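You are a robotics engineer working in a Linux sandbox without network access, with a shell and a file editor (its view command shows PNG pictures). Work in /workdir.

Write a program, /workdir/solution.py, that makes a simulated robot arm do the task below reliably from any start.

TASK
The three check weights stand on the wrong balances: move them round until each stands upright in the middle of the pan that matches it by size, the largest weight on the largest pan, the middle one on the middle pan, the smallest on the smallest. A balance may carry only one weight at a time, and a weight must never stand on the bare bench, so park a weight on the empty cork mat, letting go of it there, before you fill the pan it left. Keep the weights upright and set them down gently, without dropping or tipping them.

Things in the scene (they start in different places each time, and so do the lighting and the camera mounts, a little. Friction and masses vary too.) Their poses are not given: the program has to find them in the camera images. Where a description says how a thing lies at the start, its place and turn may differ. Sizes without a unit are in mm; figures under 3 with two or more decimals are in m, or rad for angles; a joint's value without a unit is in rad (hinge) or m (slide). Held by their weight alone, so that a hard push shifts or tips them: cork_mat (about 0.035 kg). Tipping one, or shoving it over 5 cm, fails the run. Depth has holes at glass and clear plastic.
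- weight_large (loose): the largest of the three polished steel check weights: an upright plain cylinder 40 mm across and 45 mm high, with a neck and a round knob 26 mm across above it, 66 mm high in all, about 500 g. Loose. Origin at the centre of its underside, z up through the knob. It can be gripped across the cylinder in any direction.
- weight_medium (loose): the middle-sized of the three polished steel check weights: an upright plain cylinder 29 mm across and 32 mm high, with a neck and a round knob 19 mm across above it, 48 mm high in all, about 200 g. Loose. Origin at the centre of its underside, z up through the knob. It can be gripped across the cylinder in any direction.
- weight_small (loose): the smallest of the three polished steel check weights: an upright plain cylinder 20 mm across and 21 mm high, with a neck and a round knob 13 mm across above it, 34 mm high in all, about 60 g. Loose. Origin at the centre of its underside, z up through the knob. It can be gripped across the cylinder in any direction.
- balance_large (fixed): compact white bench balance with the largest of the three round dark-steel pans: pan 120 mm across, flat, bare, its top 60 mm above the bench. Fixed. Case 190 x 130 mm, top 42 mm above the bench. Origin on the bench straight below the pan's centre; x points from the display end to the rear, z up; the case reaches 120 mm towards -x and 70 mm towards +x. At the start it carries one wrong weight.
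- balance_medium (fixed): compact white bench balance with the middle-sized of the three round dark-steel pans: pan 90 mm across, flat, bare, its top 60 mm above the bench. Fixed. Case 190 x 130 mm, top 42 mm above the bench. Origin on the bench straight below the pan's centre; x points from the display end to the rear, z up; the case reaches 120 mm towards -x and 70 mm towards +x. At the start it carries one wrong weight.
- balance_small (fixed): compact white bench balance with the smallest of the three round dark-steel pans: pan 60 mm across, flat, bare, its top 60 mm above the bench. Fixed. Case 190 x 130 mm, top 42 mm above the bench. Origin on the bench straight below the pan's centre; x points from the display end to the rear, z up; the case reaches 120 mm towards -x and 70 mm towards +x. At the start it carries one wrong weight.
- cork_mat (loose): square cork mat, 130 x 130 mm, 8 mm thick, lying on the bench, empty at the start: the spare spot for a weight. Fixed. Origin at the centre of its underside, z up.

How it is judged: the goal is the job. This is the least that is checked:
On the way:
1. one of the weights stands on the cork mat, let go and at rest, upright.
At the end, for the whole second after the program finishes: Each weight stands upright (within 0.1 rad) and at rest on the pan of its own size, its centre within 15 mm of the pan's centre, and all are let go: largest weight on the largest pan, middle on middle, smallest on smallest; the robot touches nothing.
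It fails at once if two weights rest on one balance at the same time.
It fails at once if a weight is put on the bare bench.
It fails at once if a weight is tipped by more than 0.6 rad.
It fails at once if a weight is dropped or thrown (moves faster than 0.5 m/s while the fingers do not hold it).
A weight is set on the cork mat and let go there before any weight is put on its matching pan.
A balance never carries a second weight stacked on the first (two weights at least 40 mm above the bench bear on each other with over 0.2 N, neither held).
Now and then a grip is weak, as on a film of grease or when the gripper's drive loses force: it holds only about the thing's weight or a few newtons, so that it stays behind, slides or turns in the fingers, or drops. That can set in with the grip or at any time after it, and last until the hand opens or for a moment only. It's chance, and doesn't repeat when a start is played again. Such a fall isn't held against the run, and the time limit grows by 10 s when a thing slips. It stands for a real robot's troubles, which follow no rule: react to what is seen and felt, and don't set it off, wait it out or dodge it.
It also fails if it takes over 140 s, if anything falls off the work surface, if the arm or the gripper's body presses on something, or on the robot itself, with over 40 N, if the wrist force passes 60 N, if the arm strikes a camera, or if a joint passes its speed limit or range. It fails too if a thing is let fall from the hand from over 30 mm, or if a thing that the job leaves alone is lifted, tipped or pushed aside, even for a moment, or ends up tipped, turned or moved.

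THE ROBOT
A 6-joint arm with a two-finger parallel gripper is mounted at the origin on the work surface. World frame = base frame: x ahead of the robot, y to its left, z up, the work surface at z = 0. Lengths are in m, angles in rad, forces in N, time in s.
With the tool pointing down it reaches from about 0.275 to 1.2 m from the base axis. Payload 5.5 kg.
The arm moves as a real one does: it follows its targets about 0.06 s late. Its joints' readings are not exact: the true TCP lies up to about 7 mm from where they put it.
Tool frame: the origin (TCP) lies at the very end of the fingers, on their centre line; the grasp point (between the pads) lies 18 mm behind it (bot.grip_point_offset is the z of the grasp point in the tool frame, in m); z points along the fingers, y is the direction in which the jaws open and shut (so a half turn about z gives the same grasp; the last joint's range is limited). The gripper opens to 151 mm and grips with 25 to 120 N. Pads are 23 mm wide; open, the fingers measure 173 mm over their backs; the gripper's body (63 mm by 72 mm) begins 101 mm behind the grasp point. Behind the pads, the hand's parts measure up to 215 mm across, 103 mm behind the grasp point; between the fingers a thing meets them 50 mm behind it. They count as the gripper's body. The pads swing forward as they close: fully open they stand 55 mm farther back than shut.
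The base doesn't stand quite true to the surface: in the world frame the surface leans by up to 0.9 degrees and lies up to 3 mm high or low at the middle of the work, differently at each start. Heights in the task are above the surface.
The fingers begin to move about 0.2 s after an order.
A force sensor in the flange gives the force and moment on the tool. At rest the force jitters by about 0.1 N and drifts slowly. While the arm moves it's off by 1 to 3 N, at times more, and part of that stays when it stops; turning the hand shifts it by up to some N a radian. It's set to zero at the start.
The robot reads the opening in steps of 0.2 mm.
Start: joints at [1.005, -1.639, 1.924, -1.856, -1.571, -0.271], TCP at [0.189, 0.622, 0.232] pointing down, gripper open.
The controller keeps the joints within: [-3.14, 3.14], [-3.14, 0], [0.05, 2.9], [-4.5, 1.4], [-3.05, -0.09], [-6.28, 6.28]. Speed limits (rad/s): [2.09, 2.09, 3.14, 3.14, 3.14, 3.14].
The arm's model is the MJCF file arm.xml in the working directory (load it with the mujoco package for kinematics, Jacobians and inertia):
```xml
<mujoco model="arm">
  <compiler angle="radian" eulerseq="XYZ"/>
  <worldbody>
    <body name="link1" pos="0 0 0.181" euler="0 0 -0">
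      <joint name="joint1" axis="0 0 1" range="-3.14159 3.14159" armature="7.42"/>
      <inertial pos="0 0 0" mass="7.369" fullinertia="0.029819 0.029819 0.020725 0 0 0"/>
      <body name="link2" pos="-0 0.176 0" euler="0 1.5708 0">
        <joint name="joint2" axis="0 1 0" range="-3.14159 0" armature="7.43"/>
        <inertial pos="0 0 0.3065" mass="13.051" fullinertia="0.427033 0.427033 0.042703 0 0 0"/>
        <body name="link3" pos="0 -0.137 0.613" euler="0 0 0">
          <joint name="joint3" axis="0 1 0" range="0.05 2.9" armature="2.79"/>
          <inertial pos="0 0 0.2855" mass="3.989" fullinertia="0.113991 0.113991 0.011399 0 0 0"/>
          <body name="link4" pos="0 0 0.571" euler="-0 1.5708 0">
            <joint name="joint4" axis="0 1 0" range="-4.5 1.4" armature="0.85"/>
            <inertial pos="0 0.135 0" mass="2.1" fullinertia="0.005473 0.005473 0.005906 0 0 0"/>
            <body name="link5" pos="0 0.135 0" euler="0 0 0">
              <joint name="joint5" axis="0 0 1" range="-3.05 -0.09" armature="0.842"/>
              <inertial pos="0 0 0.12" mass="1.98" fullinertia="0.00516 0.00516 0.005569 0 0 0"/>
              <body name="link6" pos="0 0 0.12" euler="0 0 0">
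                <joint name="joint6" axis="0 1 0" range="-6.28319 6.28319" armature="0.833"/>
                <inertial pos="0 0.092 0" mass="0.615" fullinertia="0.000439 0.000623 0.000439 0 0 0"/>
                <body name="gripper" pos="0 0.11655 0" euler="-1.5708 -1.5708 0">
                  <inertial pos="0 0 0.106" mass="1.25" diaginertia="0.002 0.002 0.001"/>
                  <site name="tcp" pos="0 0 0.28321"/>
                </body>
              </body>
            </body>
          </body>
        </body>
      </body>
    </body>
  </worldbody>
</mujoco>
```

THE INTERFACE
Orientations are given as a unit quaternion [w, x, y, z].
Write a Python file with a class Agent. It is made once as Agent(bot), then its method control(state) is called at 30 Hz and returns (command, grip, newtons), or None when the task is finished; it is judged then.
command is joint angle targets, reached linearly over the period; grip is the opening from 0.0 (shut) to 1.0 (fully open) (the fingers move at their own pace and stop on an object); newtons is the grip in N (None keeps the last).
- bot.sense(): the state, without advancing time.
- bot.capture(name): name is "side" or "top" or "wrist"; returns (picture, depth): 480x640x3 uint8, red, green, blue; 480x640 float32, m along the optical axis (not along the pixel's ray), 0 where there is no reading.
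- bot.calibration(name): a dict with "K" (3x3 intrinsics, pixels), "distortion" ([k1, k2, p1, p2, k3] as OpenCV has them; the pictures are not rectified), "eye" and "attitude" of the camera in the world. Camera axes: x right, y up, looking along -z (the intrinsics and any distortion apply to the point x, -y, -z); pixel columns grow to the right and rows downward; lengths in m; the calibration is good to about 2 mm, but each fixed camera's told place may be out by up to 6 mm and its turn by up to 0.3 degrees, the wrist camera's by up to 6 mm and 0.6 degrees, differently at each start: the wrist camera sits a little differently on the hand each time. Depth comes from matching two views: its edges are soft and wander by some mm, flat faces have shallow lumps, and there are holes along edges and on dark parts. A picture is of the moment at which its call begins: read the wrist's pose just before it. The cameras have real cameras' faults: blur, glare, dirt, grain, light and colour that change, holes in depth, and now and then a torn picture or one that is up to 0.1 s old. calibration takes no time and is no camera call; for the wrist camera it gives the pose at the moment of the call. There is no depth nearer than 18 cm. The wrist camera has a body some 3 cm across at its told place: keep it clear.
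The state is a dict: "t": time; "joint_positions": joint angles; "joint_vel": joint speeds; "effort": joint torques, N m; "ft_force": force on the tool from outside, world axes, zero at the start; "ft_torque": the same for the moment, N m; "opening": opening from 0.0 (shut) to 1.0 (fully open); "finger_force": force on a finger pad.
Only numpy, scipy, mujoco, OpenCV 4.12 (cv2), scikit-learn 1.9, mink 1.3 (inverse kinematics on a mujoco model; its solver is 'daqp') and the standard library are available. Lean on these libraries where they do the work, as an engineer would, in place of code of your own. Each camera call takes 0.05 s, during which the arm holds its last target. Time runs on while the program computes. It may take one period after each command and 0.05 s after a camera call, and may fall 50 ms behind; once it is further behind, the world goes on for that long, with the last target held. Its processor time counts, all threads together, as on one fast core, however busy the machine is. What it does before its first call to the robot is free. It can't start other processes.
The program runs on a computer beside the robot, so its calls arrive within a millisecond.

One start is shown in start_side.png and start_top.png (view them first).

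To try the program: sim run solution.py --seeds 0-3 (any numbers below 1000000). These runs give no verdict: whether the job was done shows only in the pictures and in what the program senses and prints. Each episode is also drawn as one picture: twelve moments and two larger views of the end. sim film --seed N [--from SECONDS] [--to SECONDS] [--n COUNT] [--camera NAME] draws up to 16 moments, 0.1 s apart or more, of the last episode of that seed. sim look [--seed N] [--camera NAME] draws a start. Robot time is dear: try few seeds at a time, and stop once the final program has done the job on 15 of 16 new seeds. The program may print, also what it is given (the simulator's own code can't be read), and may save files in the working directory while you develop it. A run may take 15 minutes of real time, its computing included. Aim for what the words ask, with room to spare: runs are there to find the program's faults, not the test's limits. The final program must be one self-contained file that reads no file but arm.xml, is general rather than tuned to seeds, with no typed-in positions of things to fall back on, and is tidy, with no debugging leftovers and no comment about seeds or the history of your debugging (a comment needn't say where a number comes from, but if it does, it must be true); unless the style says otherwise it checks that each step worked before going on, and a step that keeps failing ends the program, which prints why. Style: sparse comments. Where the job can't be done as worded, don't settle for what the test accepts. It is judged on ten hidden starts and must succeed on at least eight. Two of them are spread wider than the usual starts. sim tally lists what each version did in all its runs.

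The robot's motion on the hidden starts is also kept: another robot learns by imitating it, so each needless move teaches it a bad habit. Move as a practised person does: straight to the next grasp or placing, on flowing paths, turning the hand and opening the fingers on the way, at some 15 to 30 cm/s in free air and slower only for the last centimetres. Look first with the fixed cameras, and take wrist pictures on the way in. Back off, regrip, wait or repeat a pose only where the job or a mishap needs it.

View /workdir/start_side.png

View /workdir/start_top.png

```bash
cd /workdir; ls -la; cat arm.xml | head -5; sim --help; sim run --help; sim film --help; sim look --help; nproc; python -V
```

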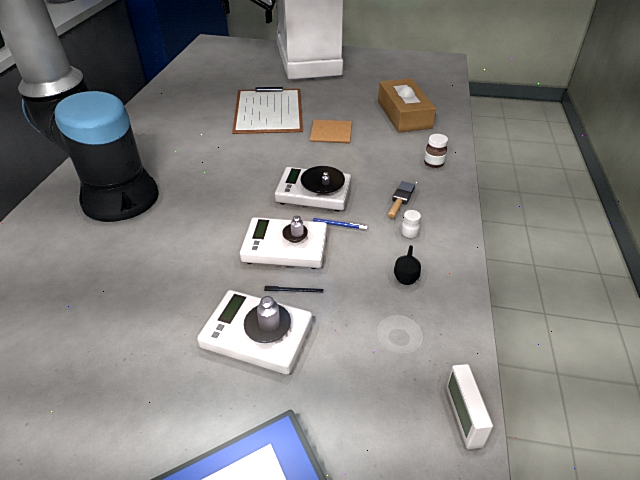

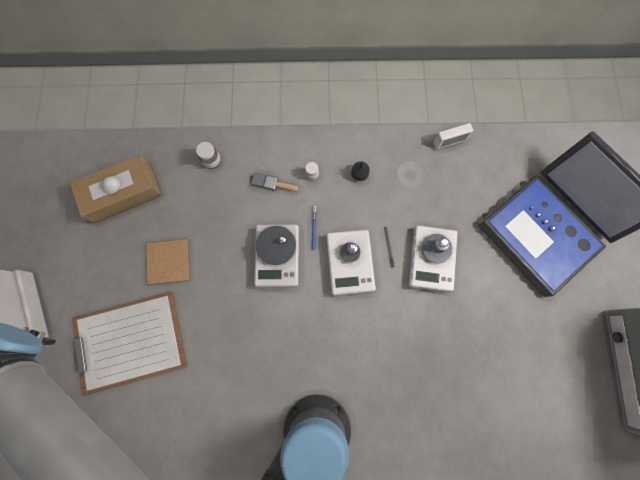

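```text
total 748
drwxr-xr-x  3 agent agent   4096 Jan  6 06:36 .
drwxr-xr-x 23 root  root    4096 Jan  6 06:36 ..
-rw-r--r--  1 agent agent   1917 Jan  1  1970 arm.xml
drwxr-xr-x  2 agent agent   4096 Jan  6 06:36 pics
-rw-r--r--  1 agent agent 403415 Jan  1  1970 start_side.png
-rw-r--r--  1 agent agent 341724 Jan  1  1970 start_top.png
<mujoco model="arm">
  <compiler angle="radian" eulerseq="XYZ"/>
  <worldbody>
    <body name="link1" pos="0 0 0.181" euler="0 0 -0">
      <joint name="joint1" axis="0 0 1" range="-3.14159 3.14159" armature="7.42"/>
usage: sim [-h] {run,look,film,tally} ...

positional arguments:
  {run,look,film,tally}

options:
  -h, --help            show this help message and exit
usage: sim run [-h] [--seeds SEEDS] [--film] program

positional arguments:
  program

options:
  -h, --help     show this help message and exit
  --seeds SEEDS
  --film
usage: sim film [-h] [--seed SEED] [--from START] [--to STOP] [--n N]
                [--camera CAMERA]

options:
  -h, --help       show this help message and exit
  --seed SEED
  --from START
  --to STOP
  --n N
  --camera CAMERA
usage: sim look [-h] [--seed SEED] [--camera CAMERA]

options:
  -h, --help       show this help message and exit
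  --seed SEED
  --camera CAMERA
4
Python 3.13.15
```

```bash
cd /workdir; mkdir -p data; cat > grab.py <<'E'
import numpy as np, pickle, os, time
class Agent:
    def __init__(s, bot):
        s.bot=bot
        d={}
        d['state']=bot.sense()
        for n in ['top','side','wrist']:
            d[n]=[(bot.calibration(n),)+tuple(bot.capture(n)) for _ in range(3)]
        k=len(os.listdir('data'))
        pickle.dump(d,open(f'data/s{time.time():.3f}.pkl','wb'))
        print(d['state'], bot.grip_point_offset, [a for a in dir(bot) if a[0]!='_'])
        for n in ['top','side','wrist']: print(n,d[n][0][0])
    def control(s, st): return None
E
sim run grab.py --seeds 0-5; ls data pics
```

```text
seed 0: ran (1.75 s)
  peaks (forces smoothed over 0.04 s; joint_speed as a share of its limit): {'wrist_N': 0.03, 'joint_speed': 0.0}
  printed:
    {'t': 0.0, 'joint_positions': array([ 1.00499828, -1.63870057,  1.92420303, -1.8562994 , -1.57079884,
           -0.27100404]), 'joint_vel': array([ 0.00038417, -0.00024835, -0.00047338, -0.00078676,  0.00033149,
           -0.0002821 ]), 'effort': array([ 4.33402364e-02, -4.12922522e+01, -4.69956362e+01, -4.50909590e+00,
           -7.10104837e-03,  6.37581670e-03]), 'ft_force': array([0., 0., 0.]), 'ft_torque': array([-8.42957531e-05, -1.18606818e-03,  7.17464974e-04]), 'finger_force': 0.0, 'opening': 1.000291777188329} -0.018 ['IKError', 'calibration', 'capture', 'grip_point_offset', 'sense']
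    top {'K': array([[392.7 ,   0.  , 324.58],
           [  0.  , 392.06, 242.39],
           [  0.  ,   0.  ,   1.  ]]), 'distortion': array([-5.397e-02,  6.045e-02, -7.000e-05,  4.300e-04, -1.970e-02]), 'eye': array([ 0.29606215, -0.04146503,  1.18159899]), 'attitude': array([-0.69361415, -0.08258341,  0.07706199,  0.71143576])}
    side {'K': array([[474.3,   0. , 326.2],
           [  0. , 474.3, 212.1],
           [  0. ,   0. ,   1. ]]), 'distortion': array([ 0.16, -0.22,  0.  ,  0.  ,  0.  ]), 'eye': array([ 0.70551511, -0.91060378,  0.77497819]), 'attitude': array([0.89668892, 0.43359445, 0.03493834, 0.08200088])}
    wrist {'K': array([[432.88      ,   0.        , 319.5       ],
           [  0.        , 431.78666667, 239.5       ],
           [  0.        ,   0.        ,   1.        ]]), 'distortion': array([-0.0581,  0.055 ,  0.    ,  0.    ,  0.    ]), 'eye': array([0.22018627, 0.71036396, 0.45559929]), 'attitude': array([ 0.97391592, -0.17312873,  0.02574547, -0.14440008])}
seed 1: ran (1.75 s)
  peaks (forces smoothed over 0.04 s; joint_speed as a share of its limit): {'wrist_N': 0.04, 'joint_speed': 0.0}
  printed:
    {'t': 0.0, 'joint_positions': array([ 1.00500024, -1.63869883,  1.92420019, -1.8563015 , -1.57079809,
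           -0.27099904]), 'joint_vel': array([ 6.31715241e-05,  8.33120563e-05,  2.61813771e-05, -4.56607995e-04,
            4.12855434e-04,  5.82394590e-04]), 'effort': array([-6.62099029e-01, -4.01283011e+01, -4.72124944e+01, -4.55153100e+00,
           -6.77725525e-03,  1.47398131e-02]), 'ft_force': array([0., 0., 0.]), 'ft_torque': array([0.0137472 , 0.00916427, 0.0051801 ]), 'finger_force': 0.0, 'opening': 1.000291777188329} -0.018 ['IKError', 'calibration', 'capture', 'grip_point_offset', 'sense']
    top {'K': array([[392.7 ,   0.  , 324.58],
           [  0.  , 392.06, 242.39],
           [  0.  ,   0.  ,   1.  ]]), 'distortion': array([-5.397e-02,  6.045e-02, -7.000e-05,  4.300e-04, -1.970e-02]), 'eye': array([ 0.29318058, -0.02003911,  1.20311829]), 'attitude': array([-0.6886967 , -0.07978462,  0.07676802,  0.71654584])}
    side {'K': array([[474.3,   0. , 326.2],
           [  0. , 474.3, 212.1],
           [  0. ,   0. ,   1. ]]), 'distortion': array([ 0.16, -0.22,  0.  ,  0.  ,  0.  ]), 'eye': array([ 0.71473941, -0.88912088,  0.79267365]), 'attitude': array([0.90245025, 0.42336612, 0.04876638, 0.0629803 ])}
    wrist {'K': array([[432.88      ,   0.        , 319.5       ],
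           [  0.        , 431.78666667, 239.5       ],
           [  0.        ,   0.        ,   1.        ]]), 'distortion': array([-0.0581,  0.055 ,  0.    ,  0.    ,  0.    ]), 'eye': array([0.22018813, 0.71036308, 0.45559851]), 'attitude': array([ 0.97391591, -0.17312884,  0.02574544, -0.14440008])}
seed 2: ran (1.75 s)
  peaks (forces smoothed over 0.04 s; joint_speed as a share of its limit): {'wrist_N': 0.05, 'joint_speed': 0.0}
  printed:
    {'t': 0.0, 'joint_positions': array([ 1.00500309, -1.63869882,  1.92420144, -1.85629984, -1.57080038,
           -0.27099726]), 'joint_vel': array([-0.00031653, -0.00032123,  0.0004261 ,  0.00029497,  0.00012739,
           -0.00072425]), 'effort': array([ 2.13589537e-01, -4.15968109e+01, -4.69417344e+01, -4.49900714e+00,
           -1.96038266e-03, -1.13129360e-02]), 'ft_force': array([0., 0., 0.]), 'ft_torque': array([-0.00021104,  0.00199717,  0.00150605]), 'finger_force': 0.0, 'opening': 1.000291777188329} -0.018 ['IKError', 'calibration', 'capture', 'grip_point_offset', 'sense']
    top {'K': array([[392.7 ,   0.  , 324.58],
           [  0.  , 392.06, 242.39],
           [  0.  ,   0.  ,   1.  ]]), 'distortion': array([-5.397e-02,  6.045e-02, -7.000e-05,  4.300e-04, -1.970e-02]), 'eye': array([ 0.28650062, -0.0166096 ,  1.20419732]), 'attitude': array([-0.66737663, -0.08094526,  0.08330225,  0.73560658])}
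    side {'K': array([[474.3,   0. , 326.2],
           [  0. , 474.3, 212.1],
           [  0. ,   0. ,   1. ]]), 'distortion': array([ 0.16, -0.22,  0.  ,  0.  ,  0.  ]), 'eye': array([ 0.69901834, -0.89428361,  0.80669071]), 'attitude': array([0.9052853 , 0.41617175, 0.02811154, 0.08043218])}
    wrist {'K': array([[432.88      ,   0.        , 319.5       ],
           [  0.        , 431.78666667, 239.5       ],
           [  0.        ,   0.        ,   1.        ]]), 'distortion': array([-0.0581,  0.055 ,  0.    ,  0.    ,  0.    ]), 'eye': array([0.2201932 , 0.71036343, 0.45559848]), 'attitude': array([ 0.97391593, -0.17312876,  0.02574545, -0.14440006])}
seed 3: ran (1.75 s)
  peaks (forces smoothed over 0.04 s; joint_speed as a share of its limit): {'wrist_N': 0.05, 'joint_speed': 0.0}
  printed:
    {'t': 0.0, 'joint_positions': array([ 1.00500116, -1.6386992 ,  1.92419961, -1.8563    , -1.57079543,
           -0.27100017]), 'joint_vel': array([-0.00050718,  0.00051918, -0.00043494,  0.00109656, -0.00058803,
           -0.00058094]), 'effort': array([ 8.00731989e-01, -4.17309439e+01, -4.69215263e+01, -4.47683775e+00,
            4.84831834e-02, -2.33767240e-03]), 'ft_force': array([0., 0., 0.]), 'ft_torque': array([-0.01082241,  0.00169509,  0.0082502 ]), 'finger_force': 0.0, 'opening': 1.000291777188329} -0.018 ['IKError', 'calibration', 'capture', 'grip_point_offset', 'sense']
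    top {'K': array([[392.7 ,   0.  , 324.58],
           [  0.  , 392.06, 242.39],
           [  0.  ,   0.  ,   1.  ]]), 'distortion': array([-5.397e-02,  6.045e-02, -7.000e-05,  4.300e-04, -1.970e-02]), 'eye': array([ 0.28479729, -0.02606517,  1.20014373]), 'attitude': array([ 0.73423295,  0.07743971, -0.07409874, -0.67038381])}
    side {'K': array([[474.3,   0. , 326.2],
           [  0. , 474.3, 212.1],
           [  0. ,   0. ,   1. ]]), 'distortion': array([ 0.16, -0.22,  0.  ,  0.  ,  0.  ]), 'eye': array([ 0.67327324, -0.88360781,  0.77635693]), 'attitude': array([0.9003471 , 0.4261977 , 0.02711981, 0.083637  ])}
    wrist {'K': array([[432.88      ,   0.        , 319.5       ],
           [  0.        , 431.78666667, 239.5       ],
           [  0.        ,   0.        ,   1.        ]]), 'distortion': array([-0.0581,  0.055 ,  0.    ,  0.    ,  0.    ]), 'eye': array([0.22018844, 0.7103632 , 0.45559857]), 'attitude': array([ 0.97391589, -0.17312882,  0.02574552, -0.14440019])}
seed 4: ran (1.75 s)
  peaks (forces smoothed over 0.04 s; joint_speed as a share of its limit): {'wrist_N': 0.03, 'joint_speed': 0.0}
  printed:
    {'t': 0.0, 'joint_positions': array([ 1.00500085, -1.6386988 ,  1.92420101, -1.8562984 , -1.57079777,
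           -0.27100024]), 'joint_vel': array([-2.92521297e-04,  1.30439944e-04, -1.61432193e-04, -2.70723549e-04,
           -3.76147543e-04, -1.04523014e-05]), 'effort': array([-4.89348640e-01, -4.01880985e+01, -4.72195366e+01, -4.54713127e+00,
           -2.42182940e-02, -8.60517029e-03]), 'ft_force': array([0., 0., 0.]), 'ft_torque': array([ 0.00191981, -0.00359069,  0.01680265]), 'finger_force': 0.0, 'opening': 1.000291777188329} -0.018 ['IKError', 'calibration', 'capture', 'grip_point_offset', 'sense']
    top {'K': array([[392.7 ,   0.  , 324.58],
           [  0.  , 392.06, 242.39],
           [  0.  ,   0.  ,   1.  ]]), 'distortion': array([-5.397e-02,  6.045e-02, -7.000e-05,  4.300e-04, -1.970e-02]), 'eye': array([ 0.28994096, -0.03093742,  1.20872258]), 'attitude': array([ 0.73108469,  0.08098221, -0.07864016, -0.67288393])}
    side {'K': array([[474.3,   0. , 326.2],
           [  0. , 474.3, 212.1],
           [  0. ,   0. ,   1. ]]), 'distortion': array([ 0.16, -0.22,  0.  ,  0.  ,  0.  ]), 'eye': array([ 0.72767022, -0.9147687 ,  0.81244911]), 'attitude': array([0.89830787, 0.42541729, 0.05058965, 0.09748737])}
    wrist {'K': array([[432.88      ,   0.        , 319.5       ],
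           [  0.        , 431.78666667, 239.5       ],
           [  0.        ,   0.        ,   1.        ]]), 'distortion': array([-0.0581,  0.055 ,  0.    ,  0.    ,  0.    ]), 'eye': array([0.22018737, 0.71036284, 0.45559829]), 'attitude': array([ 0.97391591, -0.1731288 ,  0.02574545, -0.1444001 ])}
seed 5: ran (1.75 s)
  peaks (forces smoothed over 0.04 s; joint_speed as a share of its limit): {'wrist_N': 0.04, 'joint_speed': 0.0}
  printed:
    {'t': 0.0, 'joint_positions': array([ 1.00500121, -1.63870092,  1.9242005 , -1.85630308, -1.57079736,
           -0.27100252]), 'joint_vel': array([ 0.00024165,  0.00112066, -0.00116968, -0.00013385, -0.00050761,
           -0.00074948]), 'effort': array([ 7.50107966e-02, -4.16825915e+01, -4.69526596e+01, -4.48380051e+00,
           -3.19541812e-02,  7.27318222e-03]), 'ft_force': array([0., 0., 0.]), 'ft_torque': array([-0.01617072, -0.00568742, -0.00137959]), 'finger_force': 0.0, 'opening': 1.000291777188329} -0.018 ['IKError', 'calibration', 'capture', 'grip_point_offset', 'sense']
    top {'K': array([[392.7 ,   0.  , 324.58],
           [  0.  , 392.06, 242.39],
           [  0.  ,   0.  ,   1.  ]]), 'distortion': array([-5.397e-02,  6.045e-02, -7.000e-05,  4.300e-04, -1.970e-02]), 'eye': array([ 0.28853366, -0.02453117,  1.19037544]), 'attitude': array([-0.66582039, -0.08014652,  0.07690564,  0.73779758])}
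    side {'K': array([[474.3,   0. , 326.2],
           [  0. , 474.3, 212.1],
           [  0. ,   0. ,   1. ]]), 'distortion': array([ 0.16, -0.22,  0.  ,  0.  ,  0.  ]), 'eye': array([ 0.68812798, -0.90330968,  0.78740304]), 'attitude': array([0.89746121, 0.43443567, 0.04092868, 0.06445056])}
    wrist {'K': array([[432.88      ,   0.        , 319.5       ],
           [  0.        , 431.78666667, 239.5       ],
           [  0.        ,   0.        ,   1.        ]]), 'distortion': array([-0.0581,  0.055 ,  0.    ,  0.    ,  0.    ]), 'eye': array([0.22019213, 0.71036387, 0.45559898]), 'attitude': array([ 0.97391594, -0.17312865,  0.02574547, -0.14440008])}
6 run
data:
s1799217416.191.pkl
s1799217416.284.pkl
s1799217416.333.pkl
s1799217417.001.pkl
s1799217423.185.pkl
s1799217423.214.pkl

pics:
```

```bash
cd /workdir; cat > view.py <<'E'
import pickle,glob,cv2,numpy as np
F=sorted(glob.glob('data/s*.pkl'))
D=[pickle.load(open(f,'rb')) for f in F]
for n in ['top','side','wrist']:
    im=[d[n][0][1] for d in D]
    cv2.imwrite(f'pics/all_{n}.png',np.vstack([np.hstack(im[:3]),np.hstack(im[3:6])])[...,::-1])
E
python view.py; ls pics
```

View /workdir/pics/all_top.png

View /workdir/pics/all_side.png

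View /workdir/pics/all_wrist.png

```text
all_side.png
all_top.png
all_wrist.png
```

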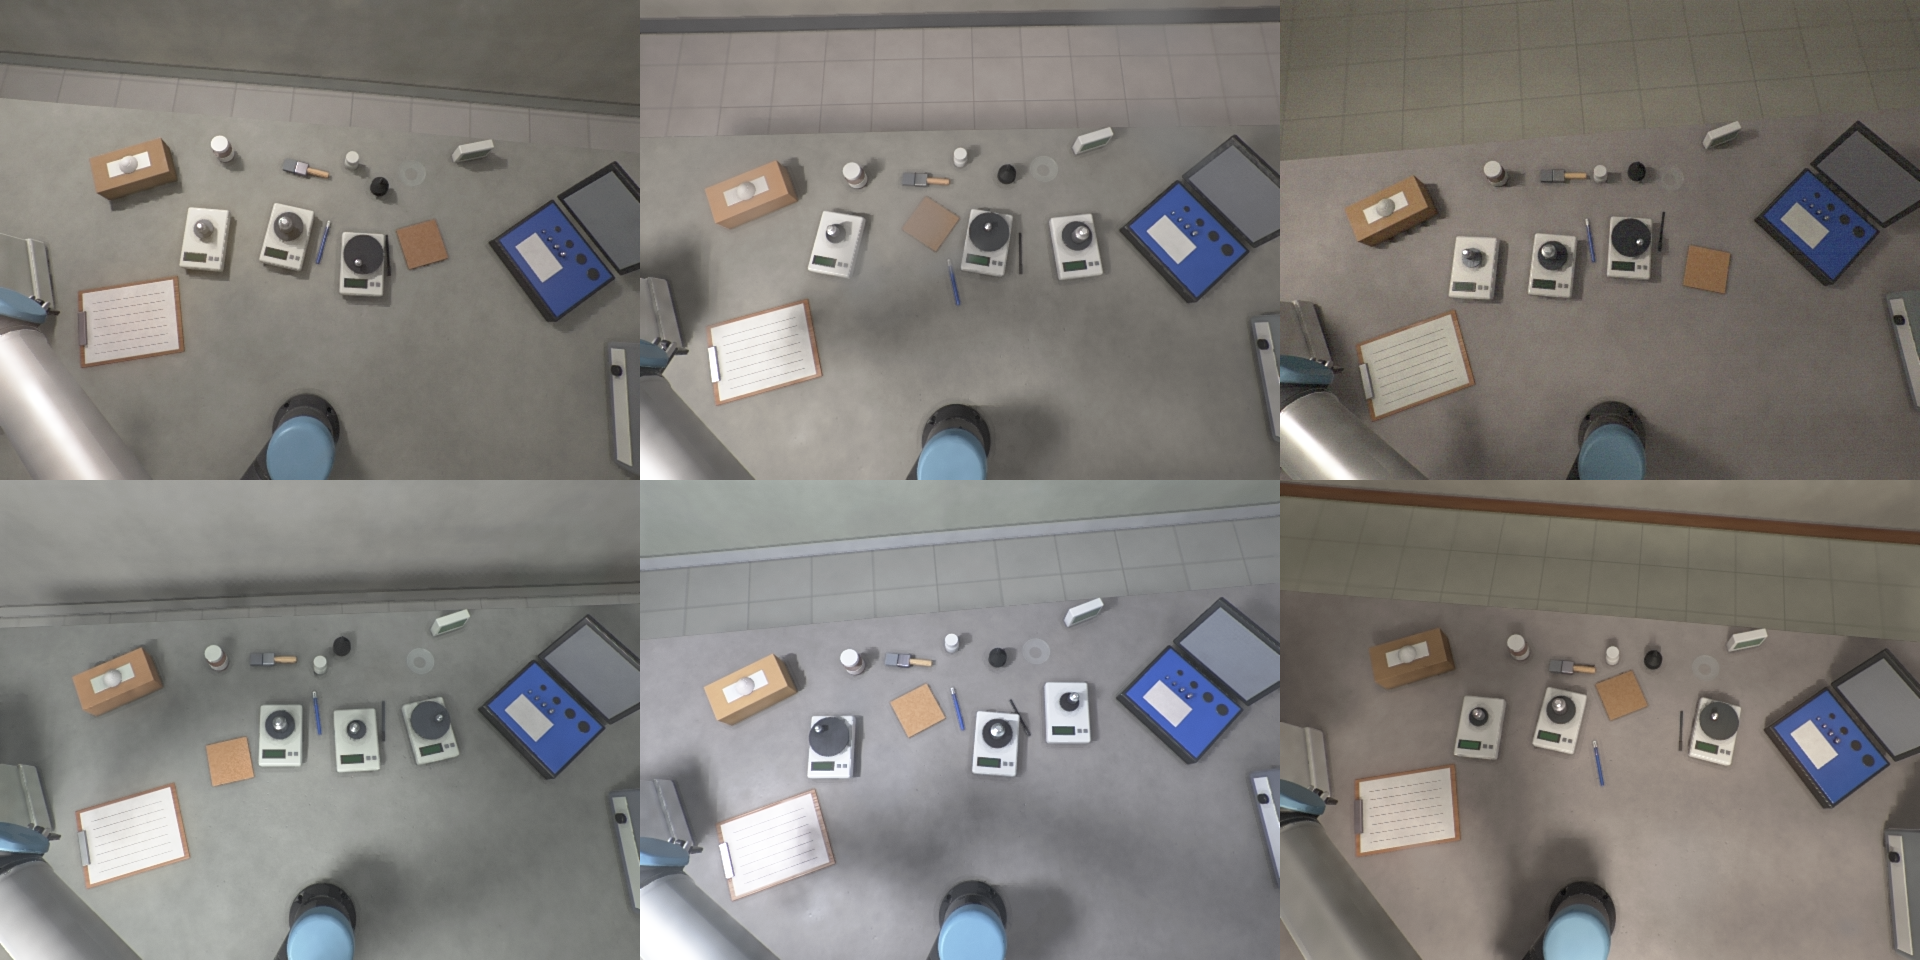

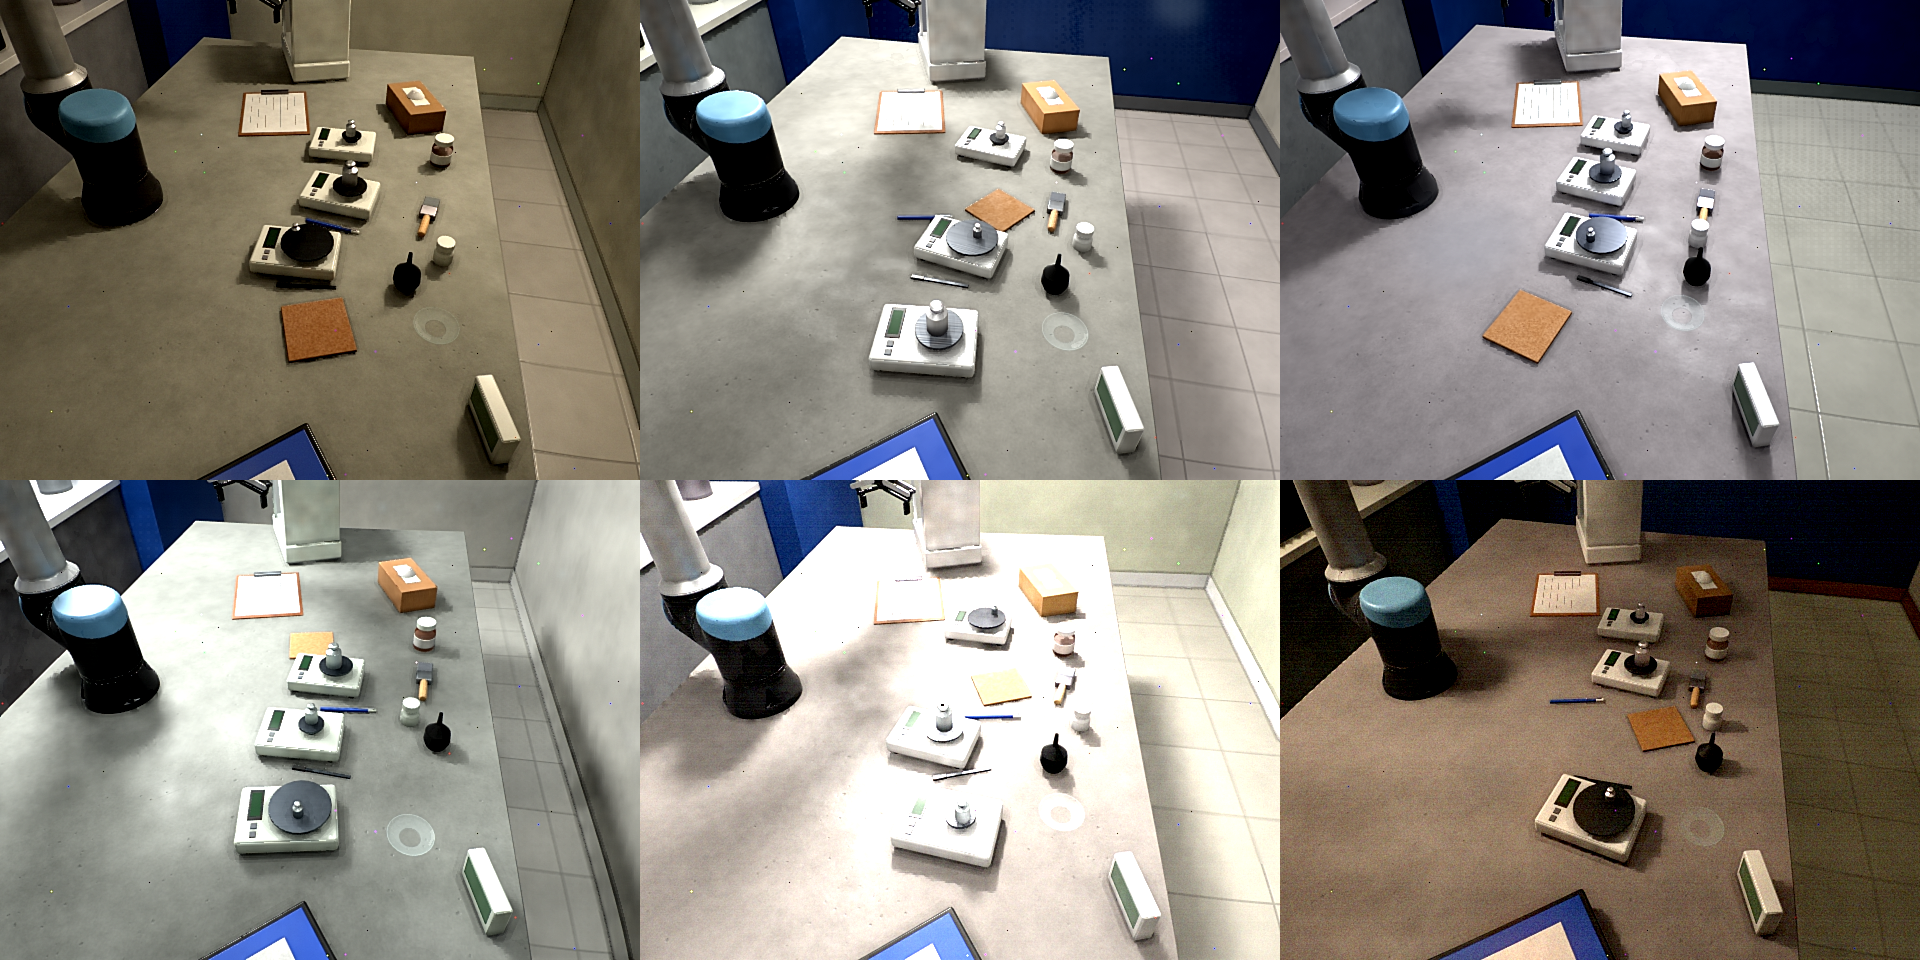

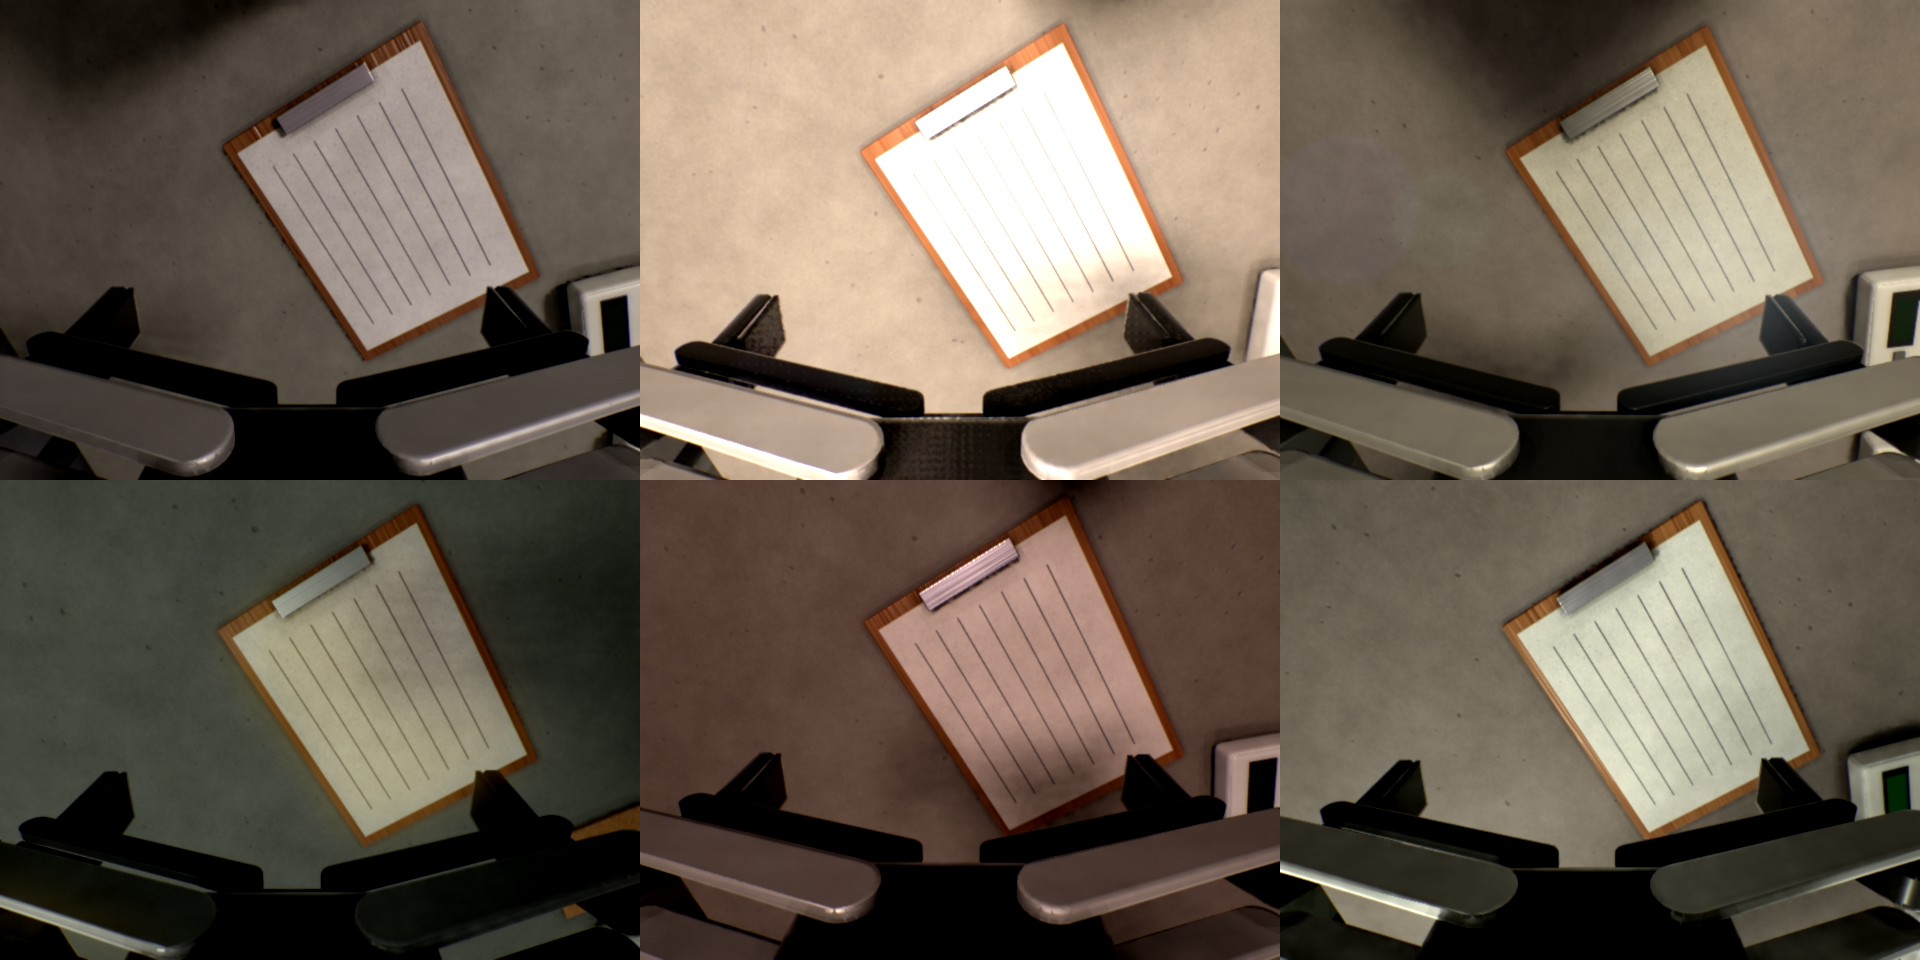

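```bash
cd /workdir; cat > common.py <<'E'
import pickle,glob,cv2,numpy as np
from scipy.spatial.transform import Rotation as Rot
def load(p='data/s*.pkl'): return [pickle.load(open(f,'rb')) for f in sorted(glob.glob(p))]
def Rof(c):
    q=c['attitude']; return Rot.from_quat([q[1],q[2],q[3],q[0]]).as_matrix()@np.diag([1,-1,-1.])
def rays(c):
    u,v=np.meshgrid(np.arange(640.),np.arange(480.))
    p=cv2.undistortPoints(np.stack([u,v],-1).reshape(-1,1,2),c['K'],c['distortion']).reshape(480,640,2)
    return np.dstack([p,np.ones((480,640))])
def cloud(c,d): return (rays(c)*d[...,None])@Rof(c).T+c['eye']
def hcol(z,valid,lo=-0.01,hi=0.13):
    im=cv2.applyColorMap(np.clip((z-lo)/(hi-lo)*255,0,255).astype(np.uint8),cv2.COLORMAP_TURBO); im[~valid]=0; return im
E
cat > view.py <<'E'
from common import *
D=load()
rows=[]
for d in D[:4]:
    c,im,dep=d['top'][0]; P=cloud(c,dep)
    s=np.s_[150:330,140:480]
    rows.append(np.hstack([cv2.resize(x[s],None,fx=2.7,fy=2.7,interpolation=cv2.INTER_NEAREST) for x in (im[...,::-1],hcol(P[...,2],dep>0))]))
cv2.imwrite('pics/a.png',np.vstack(rows))
rows=[]
for d in D[:3]:
    r=[]
    for n in ['side','wrist']:
        c,im,dep=d[n][0]; P=cloud(c,dep)
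        r.append(hcol(P[...,2],dep>0,hi=0.13 if n=='side' else .35))
    rows.append(np.hstack(r))
cv2.imwrite('pics/b.png',np.vstack(rows))
import mujoco
m=mujoco.MjModel.from_xml_path('arm.xml');dd=mujoco.MjData(m)
dd.qpos[:]=D[0]['state']['joint_positions'];mujoco.mj_forward(m,dd)
R=dd.site_xmat[0].reshape(3,3);p=dd.site_xpos[0];c=D[0]['wrist'][0][0]
print(p,R);print(R.T@(c['eye']-p),R.T@Rof(c))
E
python view.py
```

View /workdir/pics/a.png

View /workdir/pics/b.png

```text
[0.18886459 0.62197298 0.23200989] [[ 2.90540182e-01  9.56862792e-01  5.70628862e-07]
 [ 9.56862792e-01 -2.90540182e-01 -4.02664684e-06]
 [-3.68715793e-06  1.71591623e-06 -1.00000000e+00]]
[ 0.09367732  0.0042921  -0.22358902] [[ 3.74448838e-04 -9.38728356e-01 -3.44657705e-01]
 [ 9.99999919e-01  4.03203639e-04 -1.17504442e-05]
 [ 1.49997716e-04 -3.44657673e-01  9.38728430e-01]]
```

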